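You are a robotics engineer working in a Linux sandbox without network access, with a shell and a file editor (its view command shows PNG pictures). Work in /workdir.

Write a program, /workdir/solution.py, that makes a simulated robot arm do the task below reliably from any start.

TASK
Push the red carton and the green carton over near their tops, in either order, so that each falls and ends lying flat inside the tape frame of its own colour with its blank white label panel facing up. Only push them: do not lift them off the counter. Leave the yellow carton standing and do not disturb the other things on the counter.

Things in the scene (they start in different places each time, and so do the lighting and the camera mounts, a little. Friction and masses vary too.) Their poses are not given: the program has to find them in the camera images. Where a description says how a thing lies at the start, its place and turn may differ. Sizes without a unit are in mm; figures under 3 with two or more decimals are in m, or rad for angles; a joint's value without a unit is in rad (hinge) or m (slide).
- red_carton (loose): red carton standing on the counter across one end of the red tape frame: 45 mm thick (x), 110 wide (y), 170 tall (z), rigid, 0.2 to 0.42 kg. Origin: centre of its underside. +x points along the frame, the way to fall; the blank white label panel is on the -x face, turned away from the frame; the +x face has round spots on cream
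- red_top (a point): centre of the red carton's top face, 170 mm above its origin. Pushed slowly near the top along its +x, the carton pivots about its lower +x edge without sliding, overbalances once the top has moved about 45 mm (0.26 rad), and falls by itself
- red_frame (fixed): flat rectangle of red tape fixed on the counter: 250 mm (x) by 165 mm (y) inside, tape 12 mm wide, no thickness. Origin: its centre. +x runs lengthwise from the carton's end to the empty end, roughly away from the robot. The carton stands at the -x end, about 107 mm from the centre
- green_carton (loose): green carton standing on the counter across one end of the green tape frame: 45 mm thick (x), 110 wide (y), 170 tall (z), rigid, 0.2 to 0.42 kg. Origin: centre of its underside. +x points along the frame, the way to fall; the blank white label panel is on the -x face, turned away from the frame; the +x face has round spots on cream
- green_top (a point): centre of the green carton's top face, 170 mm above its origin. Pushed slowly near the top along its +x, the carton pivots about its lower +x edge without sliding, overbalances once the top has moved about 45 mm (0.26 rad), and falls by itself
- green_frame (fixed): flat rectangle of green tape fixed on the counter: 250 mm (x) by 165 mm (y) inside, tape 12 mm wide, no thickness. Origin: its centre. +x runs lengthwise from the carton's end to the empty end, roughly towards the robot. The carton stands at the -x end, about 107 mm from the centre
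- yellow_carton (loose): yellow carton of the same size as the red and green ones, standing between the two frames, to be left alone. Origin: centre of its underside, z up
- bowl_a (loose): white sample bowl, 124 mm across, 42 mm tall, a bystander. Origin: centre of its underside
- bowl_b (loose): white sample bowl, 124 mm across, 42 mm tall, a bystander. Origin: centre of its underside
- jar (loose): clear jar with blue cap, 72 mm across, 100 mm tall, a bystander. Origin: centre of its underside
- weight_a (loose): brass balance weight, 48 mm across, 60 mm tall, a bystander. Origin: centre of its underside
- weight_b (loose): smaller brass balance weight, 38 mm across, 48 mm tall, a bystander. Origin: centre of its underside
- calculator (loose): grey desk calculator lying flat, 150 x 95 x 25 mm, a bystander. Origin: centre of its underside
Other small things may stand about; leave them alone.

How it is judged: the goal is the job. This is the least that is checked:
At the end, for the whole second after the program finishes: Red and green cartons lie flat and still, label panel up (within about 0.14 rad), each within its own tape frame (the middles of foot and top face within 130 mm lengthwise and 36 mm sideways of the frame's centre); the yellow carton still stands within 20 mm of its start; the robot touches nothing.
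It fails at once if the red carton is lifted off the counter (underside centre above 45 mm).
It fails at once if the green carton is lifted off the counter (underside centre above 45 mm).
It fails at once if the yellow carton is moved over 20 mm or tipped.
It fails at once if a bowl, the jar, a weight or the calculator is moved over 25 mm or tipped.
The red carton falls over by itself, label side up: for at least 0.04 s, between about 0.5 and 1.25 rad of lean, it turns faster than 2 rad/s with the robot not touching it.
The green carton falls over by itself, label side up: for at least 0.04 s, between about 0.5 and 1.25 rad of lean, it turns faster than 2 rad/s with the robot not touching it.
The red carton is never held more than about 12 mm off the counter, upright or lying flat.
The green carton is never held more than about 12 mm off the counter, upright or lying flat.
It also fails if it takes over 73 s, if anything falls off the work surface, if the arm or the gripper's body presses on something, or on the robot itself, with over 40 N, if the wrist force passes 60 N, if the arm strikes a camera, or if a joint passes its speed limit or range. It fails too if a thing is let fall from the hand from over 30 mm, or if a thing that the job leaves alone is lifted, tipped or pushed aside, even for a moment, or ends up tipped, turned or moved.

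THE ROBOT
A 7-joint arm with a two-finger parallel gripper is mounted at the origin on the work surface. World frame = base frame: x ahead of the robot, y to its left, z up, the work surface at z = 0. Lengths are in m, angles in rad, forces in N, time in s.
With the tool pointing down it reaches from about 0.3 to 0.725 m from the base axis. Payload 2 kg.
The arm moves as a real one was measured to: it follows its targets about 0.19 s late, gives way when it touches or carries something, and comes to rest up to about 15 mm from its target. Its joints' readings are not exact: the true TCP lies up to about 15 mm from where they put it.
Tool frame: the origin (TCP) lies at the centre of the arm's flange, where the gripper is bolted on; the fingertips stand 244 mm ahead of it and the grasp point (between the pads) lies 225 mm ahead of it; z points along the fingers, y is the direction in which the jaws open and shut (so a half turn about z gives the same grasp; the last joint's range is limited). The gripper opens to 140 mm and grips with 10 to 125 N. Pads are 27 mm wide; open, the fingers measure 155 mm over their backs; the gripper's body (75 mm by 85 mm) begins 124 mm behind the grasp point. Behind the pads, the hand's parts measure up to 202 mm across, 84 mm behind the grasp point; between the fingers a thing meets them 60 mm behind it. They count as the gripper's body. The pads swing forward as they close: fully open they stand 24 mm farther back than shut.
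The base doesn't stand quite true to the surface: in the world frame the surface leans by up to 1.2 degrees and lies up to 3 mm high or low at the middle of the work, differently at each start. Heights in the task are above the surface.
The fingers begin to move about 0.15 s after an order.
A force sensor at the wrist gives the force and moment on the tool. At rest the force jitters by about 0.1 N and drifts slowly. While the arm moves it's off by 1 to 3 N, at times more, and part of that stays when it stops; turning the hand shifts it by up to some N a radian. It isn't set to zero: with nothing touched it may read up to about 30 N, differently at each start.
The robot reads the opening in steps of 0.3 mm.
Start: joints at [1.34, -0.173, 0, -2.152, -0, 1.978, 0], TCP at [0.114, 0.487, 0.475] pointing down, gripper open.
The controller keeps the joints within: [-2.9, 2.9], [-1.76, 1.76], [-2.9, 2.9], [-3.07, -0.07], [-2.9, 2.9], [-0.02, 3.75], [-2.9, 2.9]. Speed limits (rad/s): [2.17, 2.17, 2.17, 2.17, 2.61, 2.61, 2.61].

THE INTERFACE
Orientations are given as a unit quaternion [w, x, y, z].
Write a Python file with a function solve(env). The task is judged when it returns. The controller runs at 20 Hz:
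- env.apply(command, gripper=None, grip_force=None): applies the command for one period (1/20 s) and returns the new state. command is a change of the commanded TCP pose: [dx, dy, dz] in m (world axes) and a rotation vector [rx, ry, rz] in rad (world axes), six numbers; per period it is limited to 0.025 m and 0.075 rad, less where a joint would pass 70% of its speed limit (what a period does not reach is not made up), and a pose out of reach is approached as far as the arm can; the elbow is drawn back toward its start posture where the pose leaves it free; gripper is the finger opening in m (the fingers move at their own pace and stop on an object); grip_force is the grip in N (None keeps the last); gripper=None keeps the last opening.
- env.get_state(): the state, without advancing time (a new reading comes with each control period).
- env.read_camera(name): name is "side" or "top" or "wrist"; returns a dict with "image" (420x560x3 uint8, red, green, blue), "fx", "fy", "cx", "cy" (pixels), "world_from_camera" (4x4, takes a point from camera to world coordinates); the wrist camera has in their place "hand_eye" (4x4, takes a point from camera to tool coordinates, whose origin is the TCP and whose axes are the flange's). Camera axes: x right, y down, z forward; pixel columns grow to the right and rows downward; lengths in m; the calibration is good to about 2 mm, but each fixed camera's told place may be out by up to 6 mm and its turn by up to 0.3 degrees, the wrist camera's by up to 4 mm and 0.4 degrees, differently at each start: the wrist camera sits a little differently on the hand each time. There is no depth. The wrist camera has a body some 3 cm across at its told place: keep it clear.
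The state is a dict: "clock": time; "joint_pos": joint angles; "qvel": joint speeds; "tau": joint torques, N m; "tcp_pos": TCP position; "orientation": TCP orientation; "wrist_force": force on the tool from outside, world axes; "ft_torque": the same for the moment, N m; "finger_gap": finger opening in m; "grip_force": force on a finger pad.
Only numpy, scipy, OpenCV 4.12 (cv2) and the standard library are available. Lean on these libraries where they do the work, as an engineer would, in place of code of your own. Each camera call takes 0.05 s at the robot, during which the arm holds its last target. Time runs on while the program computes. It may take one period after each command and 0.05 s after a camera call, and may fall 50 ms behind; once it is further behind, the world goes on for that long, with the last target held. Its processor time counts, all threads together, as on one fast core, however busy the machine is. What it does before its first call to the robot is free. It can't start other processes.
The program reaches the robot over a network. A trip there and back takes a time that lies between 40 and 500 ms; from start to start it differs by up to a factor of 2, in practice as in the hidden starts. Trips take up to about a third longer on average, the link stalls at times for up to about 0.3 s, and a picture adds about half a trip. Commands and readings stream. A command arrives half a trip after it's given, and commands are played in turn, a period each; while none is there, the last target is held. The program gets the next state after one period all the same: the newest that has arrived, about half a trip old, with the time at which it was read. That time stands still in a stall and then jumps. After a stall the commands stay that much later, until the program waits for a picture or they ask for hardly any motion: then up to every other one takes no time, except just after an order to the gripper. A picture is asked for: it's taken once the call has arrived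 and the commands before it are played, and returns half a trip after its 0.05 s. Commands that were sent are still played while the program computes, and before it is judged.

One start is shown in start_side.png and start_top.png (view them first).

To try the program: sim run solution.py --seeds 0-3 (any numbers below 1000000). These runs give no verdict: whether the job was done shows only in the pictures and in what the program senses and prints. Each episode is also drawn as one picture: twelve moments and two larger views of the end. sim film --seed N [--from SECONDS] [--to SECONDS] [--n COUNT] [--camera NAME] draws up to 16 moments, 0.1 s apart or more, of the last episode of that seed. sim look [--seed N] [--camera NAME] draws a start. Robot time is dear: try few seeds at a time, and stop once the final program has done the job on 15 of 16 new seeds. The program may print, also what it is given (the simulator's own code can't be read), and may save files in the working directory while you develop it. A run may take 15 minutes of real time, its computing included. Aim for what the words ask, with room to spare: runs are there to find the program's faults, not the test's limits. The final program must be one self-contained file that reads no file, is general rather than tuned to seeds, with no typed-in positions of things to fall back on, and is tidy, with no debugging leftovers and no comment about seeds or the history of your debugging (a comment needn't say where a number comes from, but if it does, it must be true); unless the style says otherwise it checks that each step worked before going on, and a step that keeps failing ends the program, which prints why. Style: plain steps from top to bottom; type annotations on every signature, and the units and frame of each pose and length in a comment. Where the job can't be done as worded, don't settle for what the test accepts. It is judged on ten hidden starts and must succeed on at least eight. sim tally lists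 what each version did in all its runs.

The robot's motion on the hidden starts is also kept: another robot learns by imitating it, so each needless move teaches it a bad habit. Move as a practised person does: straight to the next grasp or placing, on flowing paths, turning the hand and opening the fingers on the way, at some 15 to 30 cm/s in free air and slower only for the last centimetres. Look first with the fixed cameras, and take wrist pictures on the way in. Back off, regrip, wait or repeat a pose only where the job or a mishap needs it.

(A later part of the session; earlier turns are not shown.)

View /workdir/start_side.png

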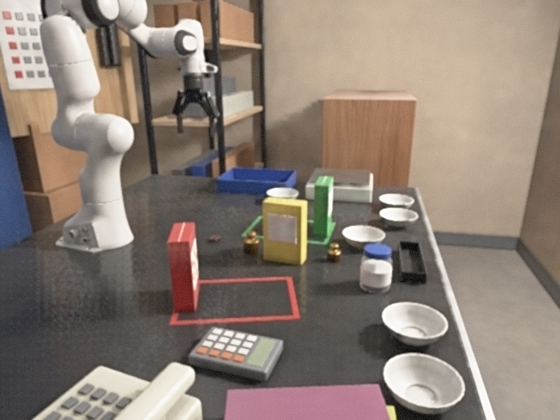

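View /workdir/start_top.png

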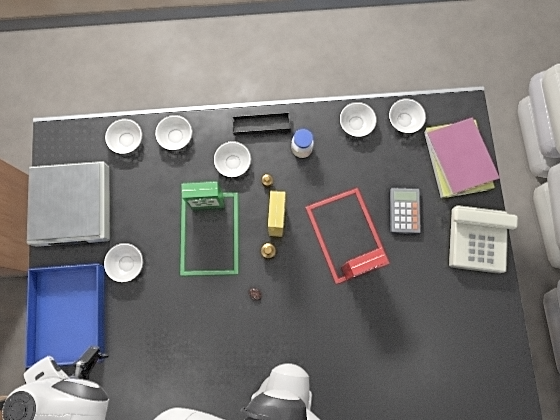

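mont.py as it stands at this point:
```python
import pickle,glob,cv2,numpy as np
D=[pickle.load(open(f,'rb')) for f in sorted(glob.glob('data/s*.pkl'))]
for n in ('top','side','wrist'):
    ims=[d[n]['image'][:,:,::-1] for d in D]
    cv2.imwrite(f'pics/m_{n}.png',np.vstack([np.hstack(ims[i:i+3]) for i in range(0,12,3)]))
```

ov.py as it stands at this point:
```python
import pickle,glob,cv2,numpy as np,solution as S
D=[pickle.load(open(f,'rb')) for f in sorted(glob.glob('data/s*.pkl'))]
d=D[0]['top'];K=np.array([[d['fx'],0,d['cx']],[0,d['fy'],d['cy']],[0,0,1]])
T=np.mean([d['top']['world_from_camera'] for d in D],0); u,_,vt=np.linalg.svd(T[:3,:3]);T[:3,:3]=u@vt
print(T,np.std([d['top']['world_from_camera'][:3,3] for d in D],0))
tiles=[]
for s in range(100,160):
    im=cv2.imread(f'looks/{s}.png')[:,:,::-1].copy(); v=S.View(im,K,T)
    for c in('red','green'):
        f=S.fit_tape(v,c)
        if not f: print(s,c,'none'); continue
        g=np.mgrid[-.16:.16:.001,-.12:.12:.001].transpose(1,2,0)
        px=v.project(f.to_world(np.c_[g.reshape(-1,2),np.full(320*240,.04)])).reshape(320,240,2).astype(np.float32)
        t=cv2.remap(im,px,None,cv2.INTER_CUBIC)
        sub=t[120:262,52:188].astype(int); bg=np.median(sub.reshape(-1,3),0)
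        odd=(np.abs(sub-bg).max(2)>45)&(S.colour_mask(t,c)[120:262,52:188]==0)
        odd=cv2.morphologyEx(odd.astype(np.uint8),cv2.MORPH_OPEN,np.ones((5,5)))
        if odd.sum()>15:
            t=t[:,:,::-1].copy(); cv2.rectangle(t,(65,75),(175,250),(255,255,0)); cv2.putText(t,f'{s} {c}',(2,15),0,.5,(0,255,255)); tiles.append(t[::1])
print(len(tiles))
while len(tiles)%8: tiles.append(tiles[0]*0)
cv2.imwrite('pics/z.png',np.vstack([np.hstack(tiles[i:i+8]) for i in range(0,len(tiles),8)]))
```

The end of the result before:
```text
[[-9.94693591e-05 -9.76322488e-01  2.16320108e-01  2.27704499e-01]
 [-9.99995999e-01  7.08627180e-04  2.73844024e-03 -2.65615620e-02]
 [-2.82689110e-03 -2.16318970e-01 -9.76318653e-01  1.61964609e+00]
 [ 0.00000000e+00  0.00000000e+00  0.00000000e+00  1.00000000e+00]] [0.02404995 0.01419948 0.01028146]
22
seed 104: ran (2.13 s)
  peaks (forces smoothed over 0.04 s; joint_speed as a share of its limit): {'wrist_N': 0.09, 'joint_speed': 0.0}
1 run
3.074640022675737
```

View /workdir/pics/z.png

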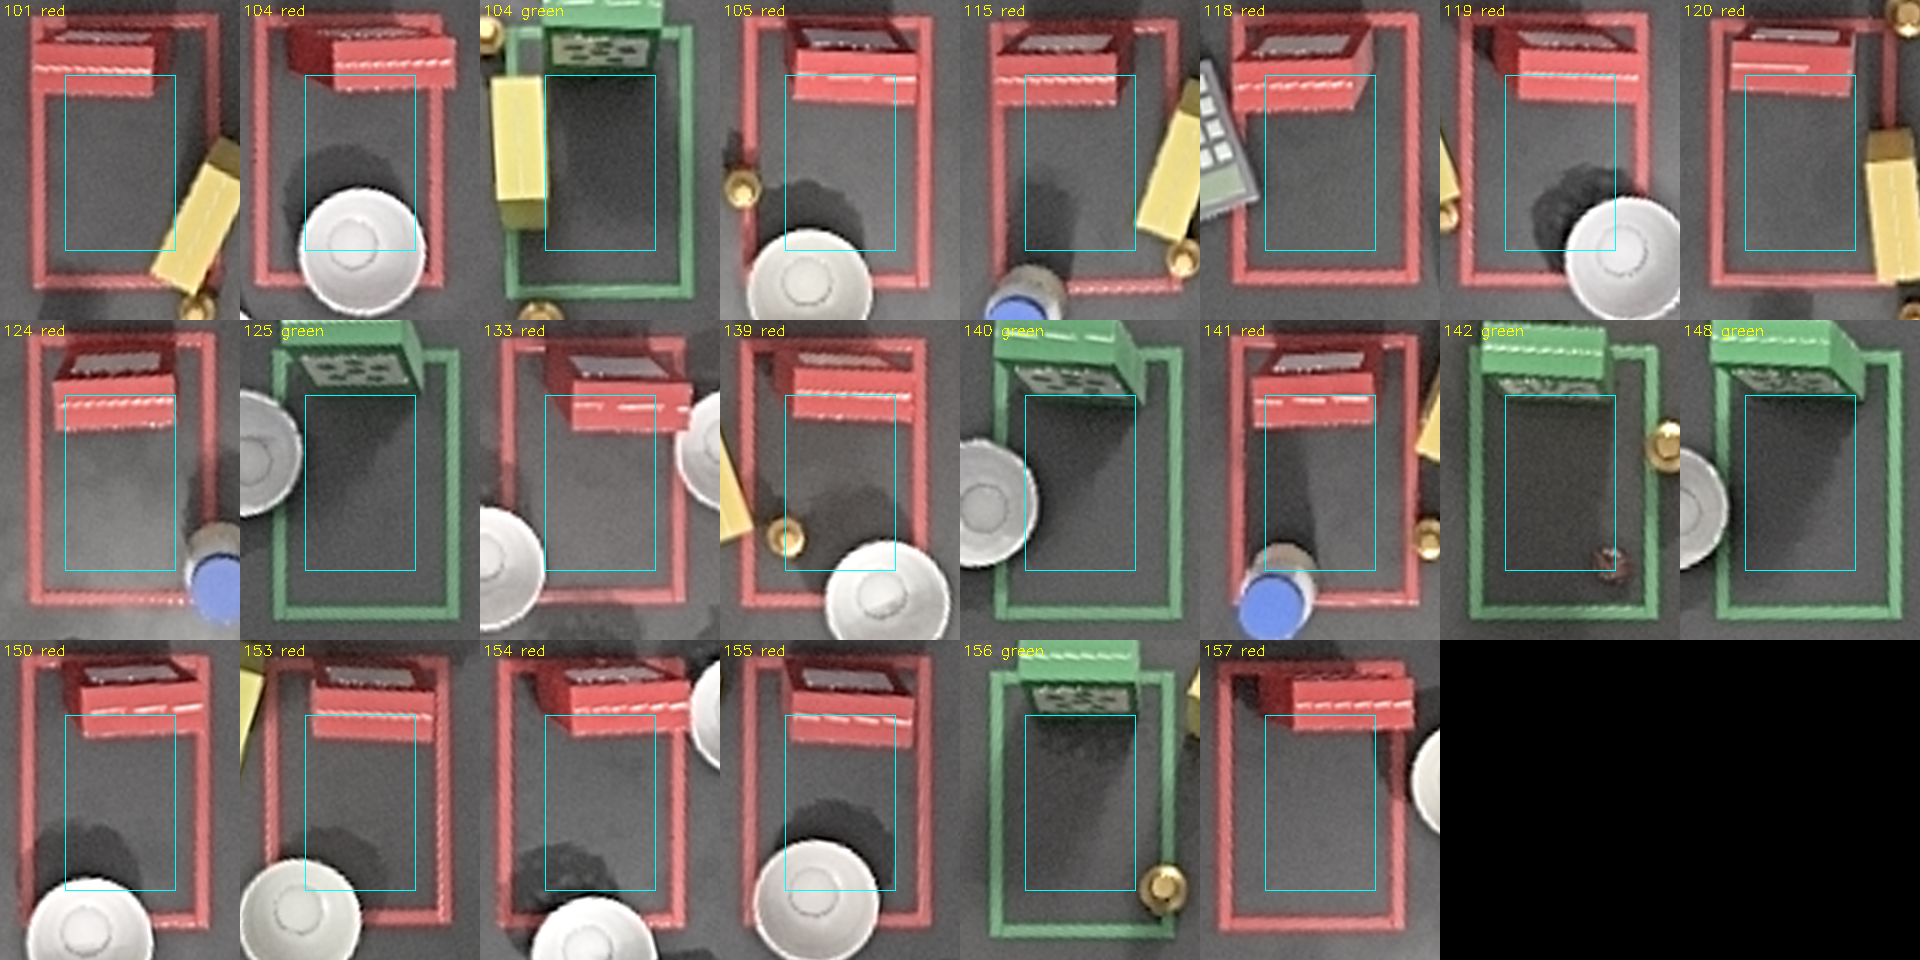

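```bash
cd /workdir; cp solution.py v2.py; cat > jf.py <<'E'
from v2 import *
@dataclass(frozen=True)
class Station:
    frame: Pose; carton: Pose; size: np.ndarray
def outlines(view, st):
    return [cv2.convexHull(view.project(p.corners(s)).astype(np.float32),returnPoints=False).ravel() for p,s in ()]
def outline(view,pose,size):
    px=view.project(pose.corners(size))
    return px[cv2.convexHull(px.astype(np.float32),returnPoints=False).ravel()]
def outside(poly,pts):
    e=np.roll(poly,-1,0)-poly; n=e@[[0,-1],[1,0]]/np.linalg.norm(e,axis=1)[:,None]
    return (n@pts.T-(n*poly).sum(1)[:,None]).max(0)
def paint(view,frame,carton,size):
    im=np.zeros(view.image.shape[:2],np.uint8)
    for p,s,v in((frame,FRAME_OUTSIDE,1),(frame,FRAME_INSIDE,0),(carton,size,2)):
        cv2.fillConvexPoly(im,np.round(outline(view,p,s)).astype(np.int32),v)
    return im
def fit(view,colour,frame,carton,size):
    mask=colour_mask(view.image,colour)
    model=(paint(view,frame,carton,size)>0).astype(np.uint8)
    match=cv2.matchTemplate(np.pad(mask[::4,::4],15),model[::4,::4],cv2.TM_CCORR)
    sh=(np.array(cv2.minMaxLoc(match)[3])-15)*4
    shift=view.at_height(view.project(carton.origin[None])+sh,carton.origin[2])[0]-carton.origin
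    cs,_=cv2.findContours(mask,cv2.RETR_LIST,cv2.CHAIN_APPROX_NONE)
    pts=np.vstack([c[:,0] for c in cs if len(c)>60]); pts=pts[((pts>0)&(pts<np.array(mask.shape[::-1])-1)).all(1)][::5].astype(float)
    def poses(x):
        return Pose(frame.origin+shift+x[:3],frame.yaw+x[3]),Pose(carton.origin+shift+x[:3]+[x[4],x[5],0],carton.yaw+x[3]+x[6])
    def res(x):
        f,c=poses(x)
        tape=np.maximum(outside(outline(view,f,FRAME_OUTSIDE),pts),-outside(outline(view,f,FRAME_INSIDE),pts))
        return np.minimum(tape,outside(outline(view,c,size),pts))-x[7]
    slack=np.array([.04,.04,.04,.15,.04,.04,.3,2.5]); x=np.zeros(8)
    for sc in (8,3,1):
        r=least_squares(res,x,bounds=(-slack,slack),x_scale=slack,loss='cauchy',f_scale=sc,ftol=3e-3,max_nfev=12); x=r.x
    f,c=poses(x); m=paint(view,f,c,size)
    return f,c,x[7],mask[m==2].mean(),cv2.dilate(m,np.ones((7,7)))[mask>0].astype(bool).mean()
if __name__=='__main__':
    import pickle,time
    np.set_printoptions(precision=1,suppress=True,linewidth=200); rng=np.random.default_rng(0); tiles=[]
    for fn,seq in(('logs/1799217856750380606.pkl','gS gL rS rS rS rS rS rL'),('logs/1799217858557212039.pkl','gS gL rS rS - - rS - - - rS'),('logs/1799217855836150934.pkl','rS rS - - rS - - - rS')):
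        log,ex=pickle.load(open(fn,'rb')); cams=[e for e in log if e[0]=='c']
        def V(e):
            class E:
                def get_state(s): return e[3]
                def read_camera(s,n): return e[2]
            return take_picture(E(),e[1])
        for e,k in zip(cams[1:],seq.split()):
            if k=='-': continue
            c={'r':'red','g':'green'}[k[0]]; F=fit_tape(V(cams[0]),c); v=V(e)
            for kind in 'SL':
                size,off=(STANDING,-.107) if kind=='S' else (LYING,.005)
                out=[]
                for t in range(12 if kind==k[1] else 1):
                    G=Pose(F.origin+(t>0)*rng.uniform(-1,1,3)*[.025,.025,.02],F.yaw+(t>0)*rng.uniform(-.03,.03))
                    t0=time.process_time(); f,cc,b,fill,expl=fit(v,c,G,Pose(G.to_world(np.array([off,0,0])),G.yaw),size); dt=time.process_time()-t0
                    out.append(np.r_[(f.origin-F.origin)*1e3,f.to_local(cc.origin)[:2]*1e3,(cc.yaw-f.yaw)*100,b,fill*100,expl*100,dt*1e3])
                    if t==0 and kind==k[1]:
                        im=v.image[:,:,::-1].copy(); im[cv2.morphologyEx(colour_mask(v.image,c),cv2.MORPH_GRADIENT,np.ones((2,2)))>0]=(255,0,0)
                        for p,s in((f,FRAME_OUTSIDE),(f,FRAME_INSIDE),(cc,size)): cv2.polylines(im,[(outline(v,p,s)*16).astype(np.int32)],True,(0,255,255),1,cv2.LINE_AA,4)
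                        tiles.append(im)
                out=np.array(out); print(k,kind,out[0],*(['spread',np.abs(out-out[0]).max(0)[:6]] if len(out)>1 else []))
    cv2.imwrite('pics/z.png',np.vstack([np.hstack([tiles[j] for j in r]) for r in((0,1,2),(3,7,8),(9,10,14))]))
E
OMP_NUM_THREADS=1 python3 jf.py
```

View /workdir/pics/z.png

```text
gS S [  13.1  -16.2    2.8 -101.6   -0.4    2.8    0.6   89.9   99.5   29.1] spread [ 0.5  0.2  0.6 38.9  6.9 27.2]
gS L [ 26.5 -11.6   3.  -18.6   0.7   2.5   0.8  35.4  72.5  33.2]
gL S [-19.1 -18.9  -6.8 -64.8  21.6  -2.    2.2  68.6  58.4  32.7]
gL L [  2.8 -12.8   9.7  11.3 -19.7   0.3   0.8  65.5 100.   26.8] spread [0. 0. 0. 0. 0. 0.]
rS S [ -3.5 -19.3 -27.  -96.7 -15.8  -4.8   0.8  80.6  89.3  35.8] spread [ 1.2  5.5  9.2  1.1 29.   4.8]
rS L [-18.6 -29.1   5.4 -21.5  -4.3  -3.8   0.6  39.7  76.4  38.5]
rS S [   0.5  -19.8    2.6 -111.    -0.5   -0.5    0.7   80.7   98.5   25.6] spread [ 0.5  0.1  1.   8.3  0.7 30.2]
rS L [-22.8 -23.3  37.6  -8.1  -0.9  -0.1   0.3  17.3  70.6  35.3]
rS S [  -2.9  -19.3    0.3 -119.3   -2.6   29.8    0.9   69.7   94.    39.5] spread [0.  0.  0.1 0.6 0.  0.2]
rS L [-22.4 -22.3  40.  -11.2  -3.2  -0.2   0.9  16.5  77.2  38.3]
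rS S [  -2.9  -19.1    0.6 -120.6   -1.3   30.     0.9   68.4   93.7   35. ] spread [ 0.   0.   0.1  9.6  1.8 29.6]
rS L [-22.5 -22.1  40.  -12.4  -3.1   0.    0.8  17.3  77.8  44.6]
rS S [ -16.1  -14.7    4.1 -104.5    5.    -5.6    0.7   82.9   99.3   27.6] spread [ 1.1  0.3 11.9  5.6  0.5  2.9]
rS L [-29.9 -17.6   5.4 -22.6  -3.   -4.6   0.7  38.6  79.   33.6]
rL S [ 23.5 -17.  -40.  -65.6   4.  -27.5   1.9  60.8  46.9  37.8]
rL L [ -0.6 -19.2   6.   -1.4  -5.2  -5.7   1.1  64.7  99.6  26.7] spread [ 2.5  2.5 27.5  1.4  2.6  0.4]
gS S [  23.3   -2.9    8.5 -100.4    1.1    2.8    0.8   78.5   98.5   25.7] spread [18.3  4.9  0.4 34.6  2.2 32.8]
gS L [39.   1.3  9.1 10.4 -0.6  2.   0.9  0.3 51.1 28.1]
gL S [-12.5  -8.8 -19.2 -78.   16.3 -11.3   1.5  62.5  48.8  33.1]
gL L [ 9.2 -2.8 17.6  5.4  4.1  3.2  0.6 66.3 99.1 29.6] spread [0. 0. 0. 0. 0. 0.]
rS S [  -2.7  -11.1   33.8 -116.2   37.1   -4.6    0.9   57.1   62.    36. ] spread [ 1.8  6.3 31.6  5.5 43.8  3.3]
rS L [-27.6 -11.1   2.5 -24.6  -3.2   1.2   1.2  46.7  68.   24.5]
rS S [   5.8  -14.4    3.4 -111.4   -3.5   -4.     0.8   81.5   97.7   27.9] spread [0.1 0.  0.2 0.1 0.1 0.1]
rS L [-29.8  -5.   40.    0.1  -3.2   2.1   1.2  17.4  58.4  41.8]
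rS S [  -5.9   -8.     5.4 -112.3   -3.6   -1.1    0.9   84.5   90.    28.7] spread [ 0.1  0.3  3.2  1.  39.3  2.8]
rS L [-23.6  -3.4  10.1  -8.9  -4.2  -2.1   1.3  33.5  69.5  39.1]
rS S [  -5.9   -9.3    0.9 -111.4   -3.    -1.4    0.9   83.1   93.7   23.9] spread [ 0.1  0.1  1.1  9.5  0.4 28.6]
rS L [-25.8  -3.8   9.1 -17.8 -12.5  -3.2   1.1  35.9  76.8  46. ]
rS S [  18.8    1.2    4.1 -108.5   -2.7   -5.4    0.4   81.5   97.2   22.8] spread [ 7.3  3.8 34.8  9.3 14.2 24.6]
rS L [-35.1 -11.6   5.8   2.9  -4.6   0.1   0.6  51.3  84.4  25. ]
rS S [  18.8    2.     6.7 -109.4   -2.4   -3.9    0.8   79.6   98.6   28.6] spread [0.  0.  0.  0.  0.  0.1]
rS L [-27.1  -7.6  40.   10.6  -3.    1.4   1.   17.2  53.9  37.8]
rS S [   4.1   -0.7    8.4 -109.4   -3.2   -4.     0.4   85.5   98.4   22. ] spread [ 0.2  0.   0.2  8.4  0.4 25.4]
rS L [-11.7  -4.1  12.4 -12.1 -16.2  -3.8   1.   34.7  74.7  36.5]
rS S [   5.3   -1.     8.8 -109.7   -3.1   -4.     0.4   83.7   98.8   26.1] spread [0.  0.  0.  0.  0.1 0. ]
rS L [-14.   -5.3  11.1 -17.5 -15.6  -3.7   0.7  37.2  74.   40.1]
```

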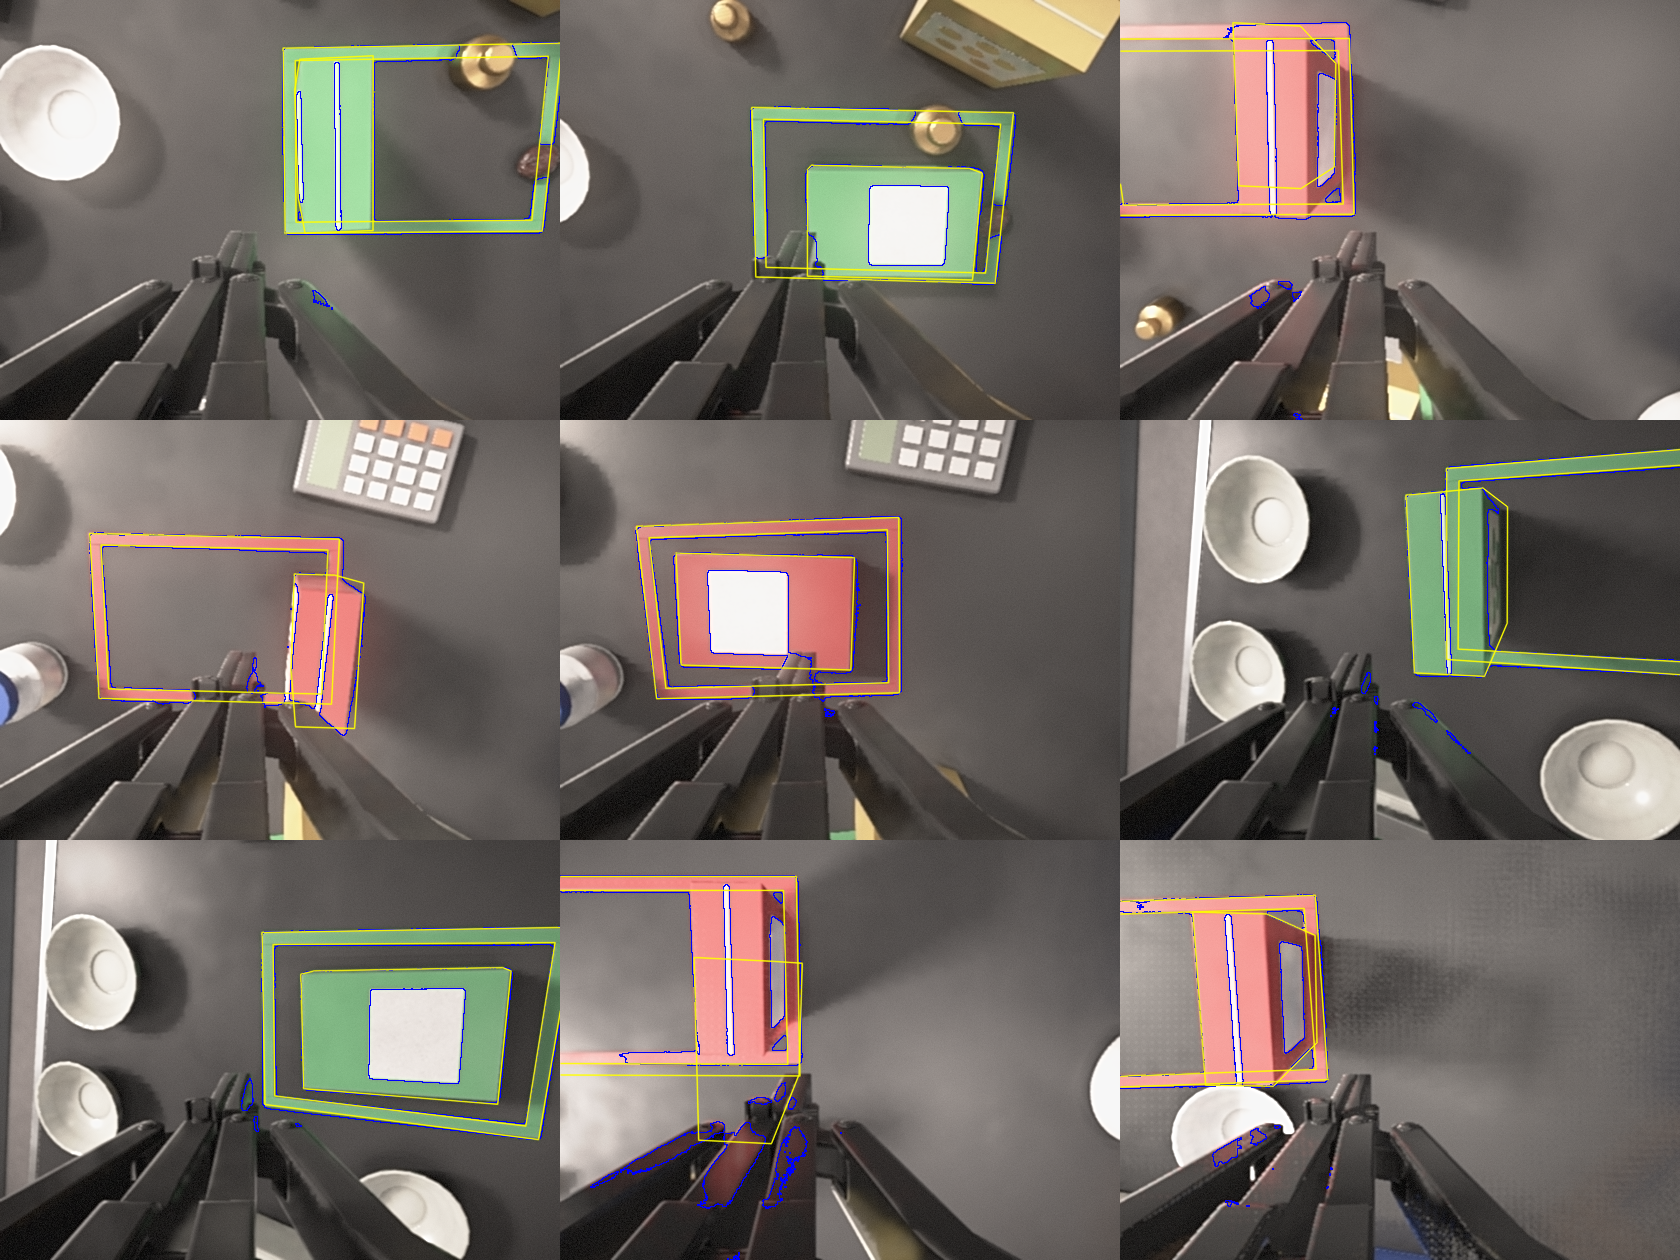

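```bash
cd /workdir; python3 - <<'E'
s=open('jf.py').read()
a=s.index('def fit(view'); b=s.index("if __name__")
s=s[:a]+'''def fit(view,colour,frame,carton,size):
    mask=cv2.morphologyEx(colour_mask(view.image[:285],colour),cv2.MORPH_CLOSE,np.ones((7,7)))
    shift=np.zeros(3)
    for _ in range(2):
        model=(paint(view,Pose(frame.origin+shift,frame.yaw),Pose(carton.origin+shift,carton.yaw),size)[:285]>0).astype(np.uint8)
        match=cv2.matchTemplate(np.pad(mask[::3,::3],20),model[::3,::3],cv2.TM_CCORR)
        sh=(np.array(cv2.minMaxLoc(match)[3])-20)*3
        mid=carton.origin+shift+[0,0,size[2]/2]
        shift+=view.at_height(view.project(mid[None])+sh,mid[2])[0]-mid
    cs,_=cv2.findContours(mask,cv2.RETR_LIST,cv2.CHAIN_APPROX_NONE)
    pts=np.vstack([c[:,0] for c in cs if not -500<cv2.contourArea(c,True)<10000]); pts=pts[((pts>0)&(pts<np.array(mask.shape[::-1])-1)).all(1)][::4].astype(float)
    def poses(x):
        return Pose(frame.origin+shift+x[:3],frame.yaw+x[3]),Pose(carton.origin+shift+x[:3]+[x[4],x[5],0],carton.yaw+x[3]+x[6])
    def res(x):
        f,c=poses(x)
        tape=np.maximum(outside(outline(view,f,FRAME_OUTSIDE),pts),-outside(outline(view,f,FRAME_INSIDE),pts))
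        return np.minimum(tape,outside(outline(view,c,size),pts))-x[7]
    slack=np.array([.04,.04,.04,.15,.03,.03,.2,1.5]); x=np.zeros(8)
    for sc,n in ((12,4),(4,8),(1,8)):
        r=least_squares(lambda y:res(np.r_[y,x[n:]]),x[:n],bounds=(-slack[:n],slack[:n]),x_scale=slack[:n],loss='cauchy',f_scale=sc,ftol=2e-3,max_nfev=15); x[:n]=r.x
    f,c=poses(x); m=paint(view,f,c,size)[:285]
    return f,c,x[7],mask[m==2].mean(),np.mean(np.abs(r.fun)<2)
'''+s[b:]
s=s.replace("Pose(G.to_world(np.array([off,0,0])),G.yaw)","Pose(G.to_world(np.array([off,0,0])+(t>0)*rng.uniform(-1,1,3)*[.005,.005,0]),G.yaw)").replace("range(12 if","range(30 if")
open('jf.py','w').write(s)
E
OMP_NUM_THREADS=1 python3 jf.py
```

```text
gS S [  13.1  -16.2    2.7 -101.9   -0.2    2.9    0.8  100.    96.7   31.4] spread [0.  0.  0.  0.2 5.7 0. ]
gS L [ 28.1 -11.    2.5  38.6   5.4  19.4   1.   10.6  69.4  31.8]
gL S [ -22.   -21.1  -18.9 -109.4   24.1    0.6    1.5   30.4   43.    44.7]
gL L [  2.7 -12.7  10.1  11.3 -19.5   0.7   0.9  65.4  88.5  27.2] spread [ 4.4 13.1  0.5  0.1 13.8  0.2]
rS S [  -5.8  -26.5    5.7 -104.1    6.1   -5.9    0.5   82.7   98.1   27.1] spread [0.  0.  1.1 0.7 6.  0.4]
rS L [-31.9 -32.2   7.4 -25.9  -0.8   1.3   0.5  49.5  68.6  34.6]
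rS S [   0.3  -19.9    3.  -110.6   -0.2   -1.2    0.8   93.6   83.1   30.5] spread [0.1 0.  0.1 0.1 0.1 0.1]
rS L [-39.3 -27.   38.2  35.5  -1.   -0.5   0.5   3.3  45.9  35.3]
rS S [  -2.9  -19.2    0.3 -110.7    0.2   -0.4    0.9   92.3   83.1   26.6] spread [0. 0. 0. 0. 0. 0.]
rS L [-41.9 -26.2  39.9  35.1  -2.6  -2.6   0.7   2.1  48.   42. ]
rS S [  -2.9  -19.1    0.6 -110.5    0.    -1.     0.9   92.2   82.7   25.5] spread [0.  0.  0.  0.2 0.  0.6]
rS L [-42.  -26.4  32.9  35.8   0.7  -3.9   0.9   2.4  53.8  41.9]
rS S [ -16.2  -14.7    4.5 -104.5    5.    -5.5    0.8   85.    94.3   25. ] spread [0. 0. 0. 0. 0. 0.]
rS L [-52.3 -18.5  40.  -20.4   0.4   2.8   0.4  45.3  60.5  45.3]
rL S [  19.6  -17.8  -36.4 -118.6    0.4   -0.9    1.4   51.4   45.9   29.4]
rL L [ -0.5 -19.2   5.9  -1.4  -5.2  -5.4   1.2  64.8  80.5  24.9] spread [0. 0. 0. 0. 0. 0.]
gS S [  23.7   -2.9    8.4 -100.1    1.     2.7    0.8   83.4   86.2   28.3] spread [0. 0. 0. 0. 0. 0.]
gS L [ 85.7  13.6   8.8 -12.1  -3.3   2.4   0.9  36.2  73.   31.8]
gL S [ -2.7  -6.1 -26.7 -72.5  13.6 -11.    1.5  63.2  43.8  51.3]
gL L [ 9.3 -2.8 17.7  5.4  4.1  3.1  0.7 66.4 96.5 27.9] spread [0. 0. 0. 0. 0. 0.]
rS S [  -0.8  -17.4    2.6 -110.9   -0.6   -1.4    1.3   89.9   97.9   23.4] spread [14.2  3.4  0.3 14.6  5.7  0.1]
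rS L [-41.2  -7.9   2.2 -10.7  -2.    1.1   1.3  49.4  74.8  27.7]
rS S [   4.4  -14.     7.  -109.1   -2.8   -4.1    1.    91.1   80.5   31.7] spread [0. 0. 0. 0. 0. 0.]
rS L [-32.2  -4.5  40.   32.1  -2.1   1.    1.1   2.6  51.6  32.7]
rS S [  -6.    -8.1    5.5 -112.4    1.3   -0.6    1.1   87.7   84.7   24.4] spread [14.2  3.4  0.3 14.5  0.1  0.2]
rS L [-44.9   5.4  39.9 -14.7   1.4   2.2   0.9  42.2  71.4  39.2]
rS S [  -5.8   -9.3    1.  -111.7   -3.1   -0.9    1.1   86.4   88.7   29.8] spread [14.3  3.4  0.3 14.6  0.1  0. ]
rS L [-34.8  -1.8   8.7 -23.1 -11.3   0.2   1.1  45.6  67.5  31.6]
rS S [  18.     0.8    8.  -109.6   -4.7   -4.5    0.3   83.3   97.8   26.1] spread [0. 0. 0. 0. 0. 0.]
rS L [-25.2  -9.4   7.7  -7.9  -0.4  -0.8   0.4  51.9  72.3  21. ]
rS S [  18.4    1.9    7.7 -108.9   -2.    -3.2    1.    89.8   89.5   27.5] spread [0. 0. 0. 0. 0. 0.]
rS L [-20.8  -6.2  40.   35.1  -2.6   0.4   1.2   1.7  50.5  36.8]
rS S [   4.    -0.8    9.4 -109.8   -4.    -4.4    0.6   91.8   86.5   22.6] spread [0. 0. 0. 0. 0. 0.]
rS L [-12.6  -4.   13.4  16.7  -8.  -10.7   1.2  22.4  64.9  50.1]
rS S [   4.9   -1.4   10.2 -109.9   -3.7   -4.     0.5   90.7   95.1   23.3] spread [0.  0.1 0.1 0.3 5.6 0.1]
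rS L [-11.7  -5.   12.2  19.3 -10.2 -18.3   0.8  24.5  57.4  35.2]
```

```bash
cd /workdir; python3 - <<'E'
s=open('jf.py').read()
s=s.replace("    def poses(x):","    n0=len(pts); pts=np.r_[pts,np.argwhere(mask[::9,::9])[:,::-1]*9]\n    def poses(x):")
s=s.replace("        return np.minimum(tape,outside(outline(view,c,size),pts))-x[7]","        d=np.minimum(tape,outside(outline(view,c,size),pts))-x[7]; return np.r_[d[:n0],2*d[n0:].clip(0)]").replace("np.abs(r.fun)<2","np.abs(r.fun[:n0])<2")
open('jf.py','w').write(s)
E
OMP_NUM_THREADS=1 python3 jf.py | grep spread
cat > ob.py <<'E'
from jf import *
import pickle,glob,time
def standing_on(view,mask,height,solid):
    pts=view.at_height(np.argwhere(mask)[:,::-1],height)
    if solid:
        foot=view.project(pts*[1,1,0]+[0,0,.008])
        pts=pts[map_coordinates(mask,foot.T[::-1],order=0)>0]
    return pts
def obstacles(view,frames):
    im=view.image; r,g,b=cv2.split(im.astype(np.float32)); v=np.maximum.reduce([r,g,b])
    known=sum(paint(view,f,Pose(f.to_world(CARTON_IN_FRAME),f.yaw),STANDING) for f in frames.values())
    known=cv2.dilate(np.uint8(known>0),np.ones((5,5)))|cv2.dilate(np.uint8(known>1),np.ones((9,9)))
    yellow=(np.minimum(r,g)-b)>.2*(v+30); blue=(b-np.maximum(r,g))>.2*(v+30); col=(r-np.minimum(g,b))>.14*(v+30)
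    white=cv2.morphologyEx(im.min(2),cv2.MORPH_TOPHAT,np.ones((45,45)))>50
    out=[]
    for m,h,solid in((yellow,.17,1),(blue,.1,0),(col,.025,1),(white,.042,0)):
        m=cv2.morphologyEx(np.uint8(m),cv2.MORPH_CLOSE,np.ones((3,3)))
        if h<.1: m=m&(1-known)
        m=cv2.morphologyEx(m,cv2.MORPH_OPEN,np.ones((3,3)))
        p=standing_on(view,m,h,solid); p=p[np.min([np.linalg.norm(p-f.origin,axis=1) for f in frames.values()],0)<.32]; out.append(p)
        sil=np.zeros_like(known); px=np.round(view.project(np.vstack([p*[1,1,k] for k in np.linspace(0,1,5)]))).astype(int)
        sil[px[:,1].clip(0,419),px[:,0].clip(0,559)]=1; known|=cv2.dilate(sil,np.ones((5,5)))
    return out
if __name__=='__main__':
    D=[pickle.load(open(f,'rb')) for f in sorted(glob.glob('data/s*.pkl'))]
    d=D[0]['top'];K=np.array([[d['fx'],0,d['cx']],[0,d['fy'],d['cy']],[0,0,1]])
    T=np.mean([d['top']['world_from_camera'] for d in D],0); u,_,vt=np.linalg.svd(T[:3,:3]);T[:3,:3]=u@vt
    V=[(i,View(d['top']['image'],K,d['top']['world_from_camera'])) for i,d in enumerate(D[:12])]+[(s,View(cv2.imread(f'looks/{s}.png')[:,:,::-1].copy(),K,T)) for s in range(100,160)]
    tiles=[]
    for s,v in V:
        F={c:fit_tape(v,c) for c in('red','green')}; t=time.time(); O=obstacles(v,F); t=time.time()-t
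        for c,f in F.items():
            l=f.to_local(np.vstack(O))[:,:2]; q=np.abs(l-[.005,0])-[.09,.055]; cl=(np.linalg.norm(q.clip(0),axis=1)+q.max(1).clip(None,0)).min()
            if cl<.022:
                g=np.mgrid[-.18:.14:.001,-.12:.12:.001].transpose(1,2,0)
                px=v.project(f.to_world(np.c_[g.reshape(-1,2),np.full(320*240,.03)])).reshape(320,240,2).astype(np.float32)
                im=cv2.remap(v.image,px,None,cv2.INTER_CUBIC)[:,:,::-1].copy()
                for p,co in zip(O,((0,0,255),(255,0,0),(255,0,255),(0,160,0))):
                    for x,y,_ in f.to_local(p): cv2.circle(im,(int(y*1e3+120),int(x*1e3+180)),0,co,-1)
                cv2.rectangle(im,(65,95),(175,275),(255,255,0)); cv2.putText(im,f'{s} {c} {cl*1e3:.0f}',(2,15),0,.5,(0,255,255)); tiles.append(im)
    print(len(tiles),t)
    while len(tiles)%8: tiles.append(tiles[0]*0)
    cv2.imwrite('pics/z.png',np.vstack([np.hstack(tiles[i:i+8]) for i in range(0,len(tiles),8)]))
E
python3 ob.py
```

View /workdir/pics/z.png

```text
gS S [  13.   -16.2    2.7 -102.1    0.7    2.9    0.9  100.    96.7   41.1] spread [0.1 0.  0.1 0.2 4.8 0.1]
gL L [  2.7 -12.7  10.1  11.3 -19.6   0.7   0.9  65.4  88.5  28.6] spread [0. 0. 0. 0. 0. 0.]
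rS S [  -5.6  -26.4    4.9 -104.1    6.4   -6.1    0.6   82.7   98.1   23.4] spread [0. 0. 0. 0. 0. 0.]
rS S [   0.1  -20.     3.3 -110.4   -0.2   -1.2    0.8   93.6   83.4   20.9] spread [0.  0.  0.  0.  0.1 0. ]
rS S [  -3.3  -19.4    1.  -110.2    0.3    0.     1.    91.9   84.3   20.7] spread [0. 0. 0. 0. 0. 0.]
rS S [  -3.1  -19.2    1.  -110.1    0.1   -1.1    1.    92.2   83.    21.5] spread [0.  0.  0.1 0.1 0.1 0.1]
rS S [ -16.1  -14.8    4.5 -104.6    5.1   -5.5    0.9   85.    94.3   24.1] spread [0. 0. 0. 0. 0. 0.]
rL L [ -0.5 -19.2   5.9  -1.3  -5.3  -5.4   1.2  64.8  80.3  30.6] spread [0. 0. 0. 0. 0. 0.]
gS S [  23.6   -2.9    8.4 -100.2    1.     2.7    0.8   83.4   86.2   29.2] spread [0. 0. 0. 0. 0. 0.]
gL L [ 9.3 -2.8 17.8  5.4  4.   3.1  0.7 66.4 96.5 27.1] spread [0. 0. 0. 0. 0. 0.]
rS S [  -0.8  -17.4    2.8 -111.    -3.5   -1.4    1.3   90.1   97.9   26. ] spread [14.2  3.4  0.3 14.5  2.8  0.1]
rS S [   4.2  -14.     7.4 -108.8   -2.9   -4.     1.    91.1   80.5   26.7] spread [0. 0. 0. 0. 0. 0.]
rS S [  -6.2   -7.3   10.7 -113.7   -2.3   -0.6    1.4   88.6   80.    38.6] spread [14.5  3.6  1.6 14.5  0.2  0.2]
rS S [  -6.5   -8.4    8.3 -113.2   -3.1   -0.9    1.1   85.8   82.1   26.8] spread [14.2  3.3  3.8 14.5  0.3  0.8]
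rS S [  18.3    0.9    7.5 -109.8   -4.6   -4.6    0.5   83.4   97.8   23.8] spread [0.  0.  0.2 0.2 3.  0.2]
rS S [  18.5    2.     7.5 -109.    -2.1   -3.2    1.    89.8   89.5   33. ] spread [0. 0. 0. 0. 0. 0.]
rS S [   4.1   -0.8    9.5 -109.8   -4.1   -4.     0.7   91.8   86.5   24.7] spread [0.  0.  0.2 0.3 6.6 0.1]
rS S [   5.1   -1.3   10.1 -110.2   -6.4   -3.9    0.6   89.9   94.7   32.8] spread [0.  0.  0.1 0.1 2.4 0.1]
38 0.020774364471435547
```

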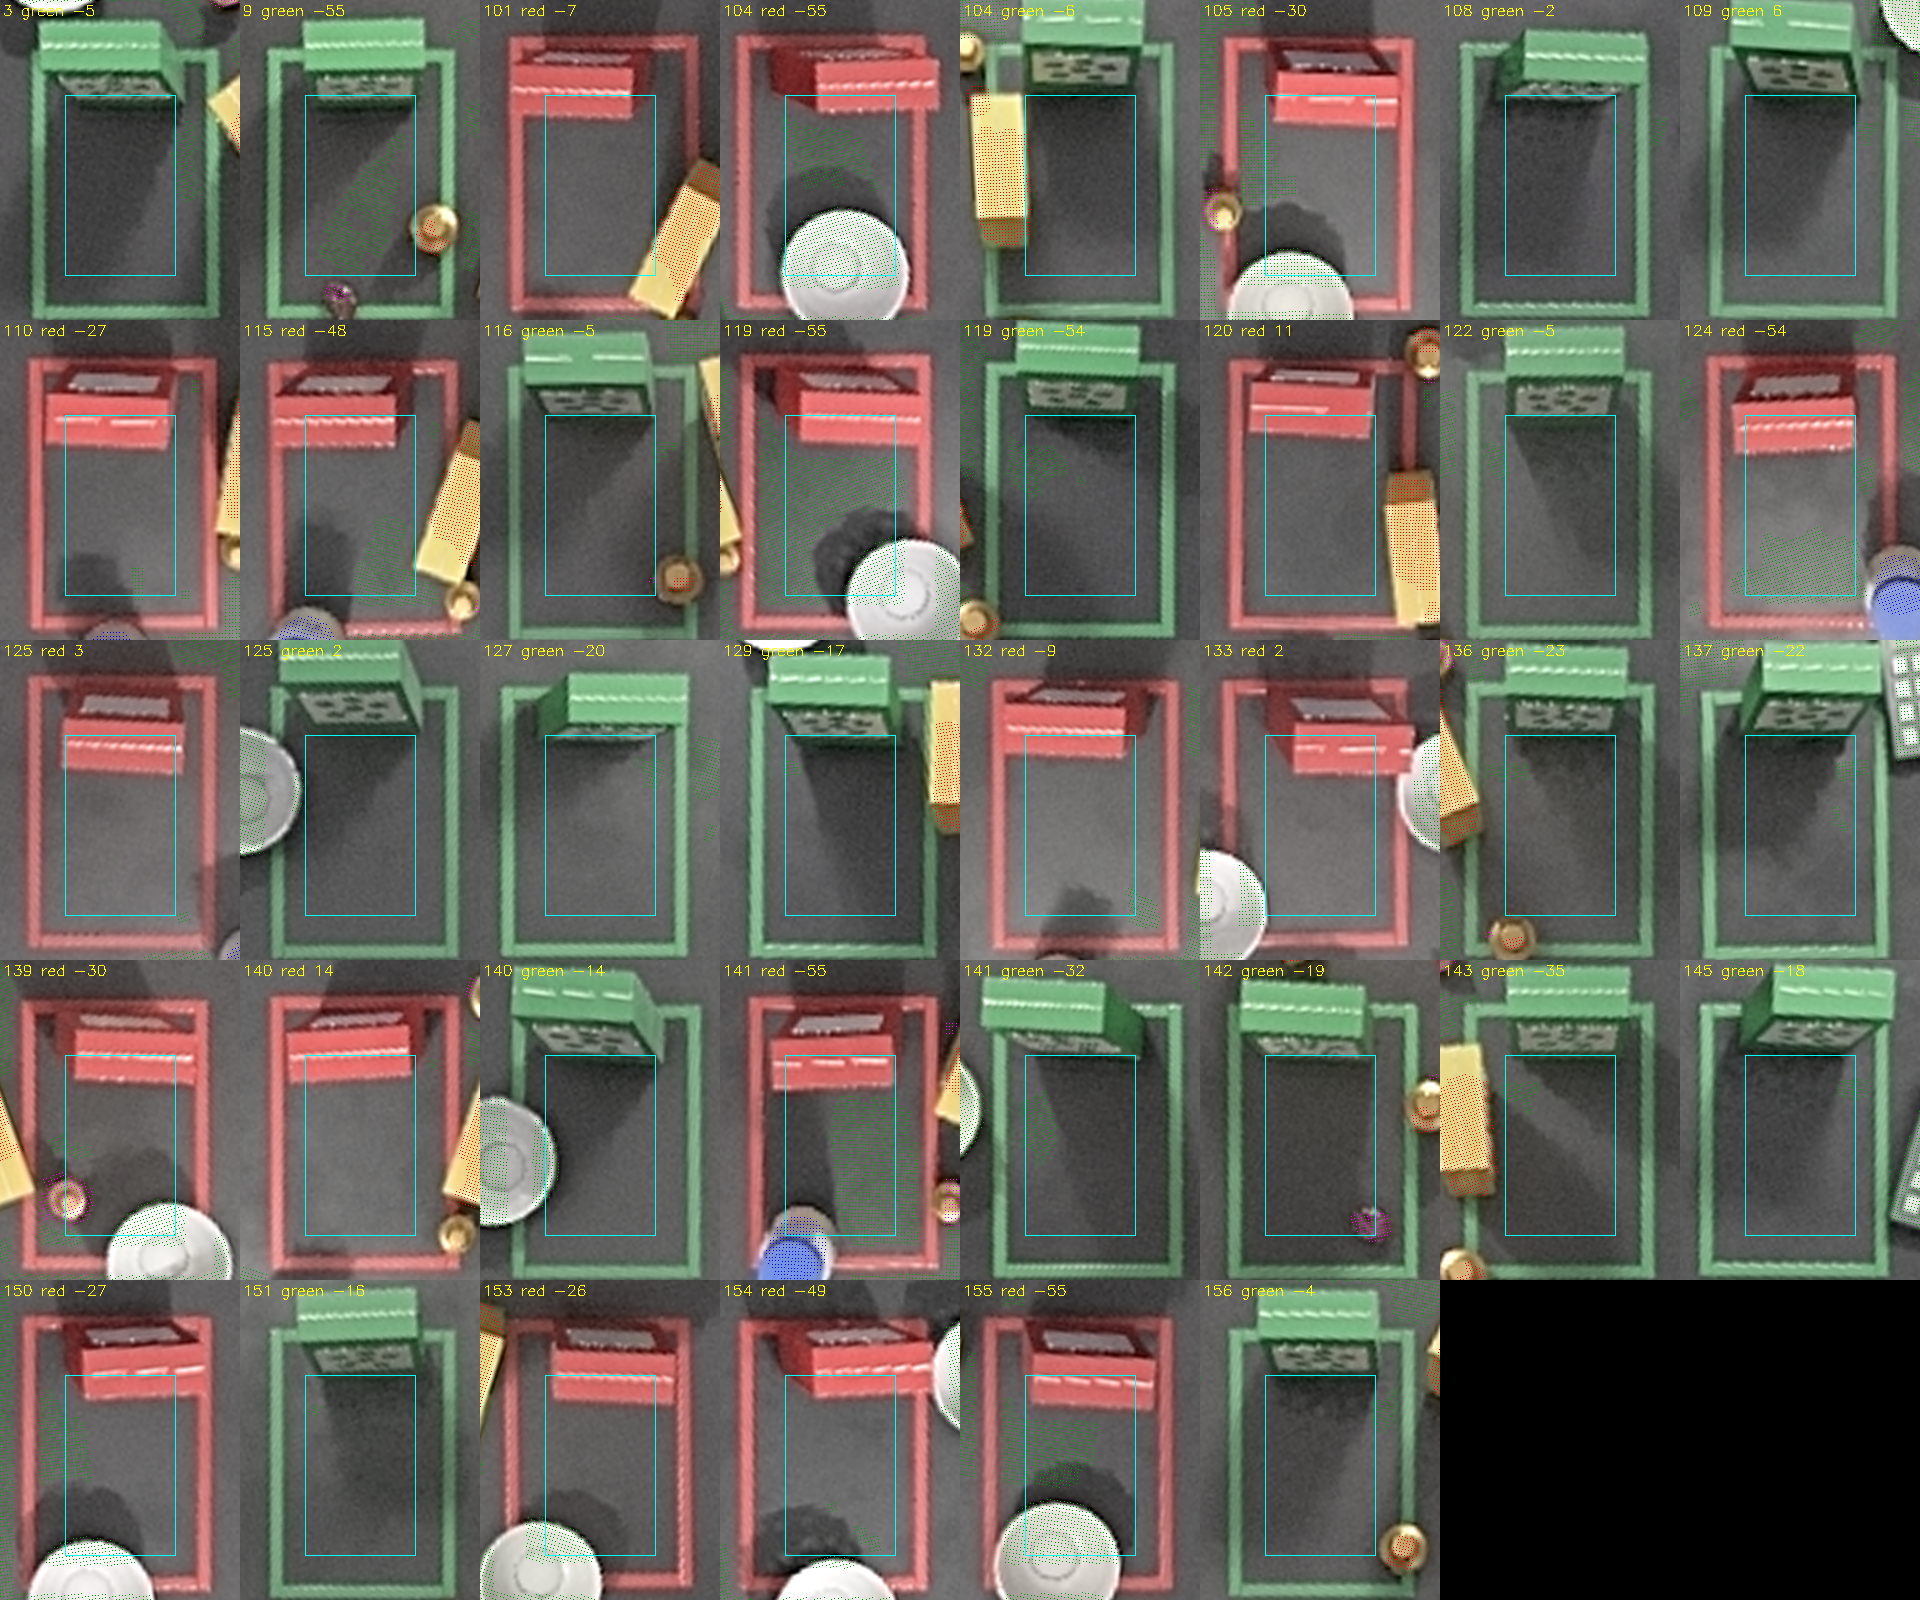

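```bash
cd /workdir; python3 - <<'E'
s=open('jf.py').read()
a=s.index("    cs,_=cv2.findC"); b=s.index("    def poses")
s=s[:a]+'''    def border(m):
        cs,_=cv2.findContours(m,cv2.RETR_LIST,cv2.CHAIN_APPROX_NONE)
        pts=np.vstack([c[:,0] for c in cs if not -500<cv2.contourArea(c,True)<10000])
        return pts[((pts>0)&(pts<np.array(mask.shape[::-1])-1)).all(1)][::5].astype(float)
    pts=border(mask); n0=len(pts); pts=np.r_[pts,border(cv2.dilate(mask,np.ones((9,9))))]
'''+s[b:]
s=s.replace("2*d[n0:].clip(0)","(d[n0:]-3).clip(None,0)")
open('jf.py','w').write(s)
s=open('ob.py').read()
s=s.replace("white=cv2.morphologyEx(im.min(2),cv2.MORPH_TOPHAT,np.ones((45,45)))>50","lo=im.min(2); white=(lo>125)&(lo-cv2.erode(lo,np.ones((5,5)))>70)")
s=s.replace("        m=cv2.morphologyEx(m,cv2.MORPH_OPEN,np.ones((3,3)))","        _,lab=cv2.connectedComponents(m); m=m*(np.bincount(lab.ravel())[lab]>25)")
open('ob.py','w').write(s)
E
OMP_NUM_THREADS=1 python3 jf.py | grep spread; python3 ob.py
```

View /workdir/pics/z.png

```text
gS S [  13.1  -16.2    2.7 -101.9   -0.3    3.     0.8  100.    97.    23.2] spread [0.  0.  0.  0.2 5.7 0. ]
gL L [  2.7 -12.8   9.6  11.5 -19.7   0.5   0.8  65.4  91.6  35. ] spread [ 4.5 13.6  1.2  0.3 14.3  0. ]
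rS S [  -5.9  -26.5    6.7 -104.6    1.6   -5.5    0.5   82.8   94.6   24.3] spread [0.  0.  0.9 0.6 4.4 0.3]
rS S [   0.5  -19.9    2.6 -111.2    2.9   -0.9    0.7   93.9   83.4   26.6] spread [0. 0. 0. 0. 0. 0.]
rS S [  -2.7  -19.2   -0.3 -111.6    2.1    1.     0.7   93.5   83.1   22.6] spread [0.  0.  0.1 0.2 3.2 0.2]
rS S [  -2.6  -19.1    0.2 -111.5    1.8    0.2    0.8   92.8   81.1   20.5] spread [0.1 0.  0.1 0.3 3.6 0.6]
rS S [ -16.   -14.7    4.  -104.6    5.1   -5.6    0.8   85.    94.1   19.2] spread [0. 0. 0. 0. 0. 0.]
rL L [ -0.5 -19.2   5.9  -1.2  -5.3  -5.3   1.1  64.8  80.1  20.9] spread [0. 0. 0. 0. 0. 0.]
gS S [  23.6   -2.9    8.3 -100.2    1.     2.7    0.8   83.6   86.2   19.7] spread [0. 0. 0. 0. 0. 0.]
gL L [ 9.2 -2.8 17.7  5.4  4.2  3.3  0.6 66.4 97.7 21.6] spread [0. 0. 0. 0. 0. 0.]
rS S [  -1.   -17.3    3.3 -110.8   -0.4   -1.7    1.1   89.9   97.9   19.9] spread [0.  0.  0.  0.1 5.9 0. ]
rS S [   5.3  -14.4    4.2 -112.8   -2.5    2.2    0.6   93.3   78.4   25.8] spread [0.  0.  0.  0.  0.  0.1]
rS S [  -6.1   -8.1    5.1 -112.1   -5.3   -1.     1.    89.3   87.7   20.4] spread [0. 0. 0. 0. 0. 0.]
rS S [  -6.1   -9.     2.7 -111.6   -3.4   -1.2    0.9   86.5   88.1   21.6] spread [0. 0. 0. 0. 0. 0.]
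rS S [  18.1    0.9    7.9 -109.7   -4.9   -4.7    0.3   83.4   97.2   23.7] spread [0.  0.  0.  0.2 3.4 0.2]
rS S [  18.7    2.     7.  -109.6   -2.1   -3.1    0.8   90.5   90.    31.8] spread [0. 0. 0. 0. 0. 0.]
rS S [   3.9   -0.8    9.4 -109.7   -4.1   -4.1    0.5   91.8   86.9   25.7] spread [0.  0.  0.1 0.  0.2 0.2]
rS S [   4.9   -1.3   10.  -109.8   -3.4   -4.3    0.4   90.7   96.    27.1] spread [0.  0.1 0.  0.1 1.3 0.1]
26 0.025362253189086914
```

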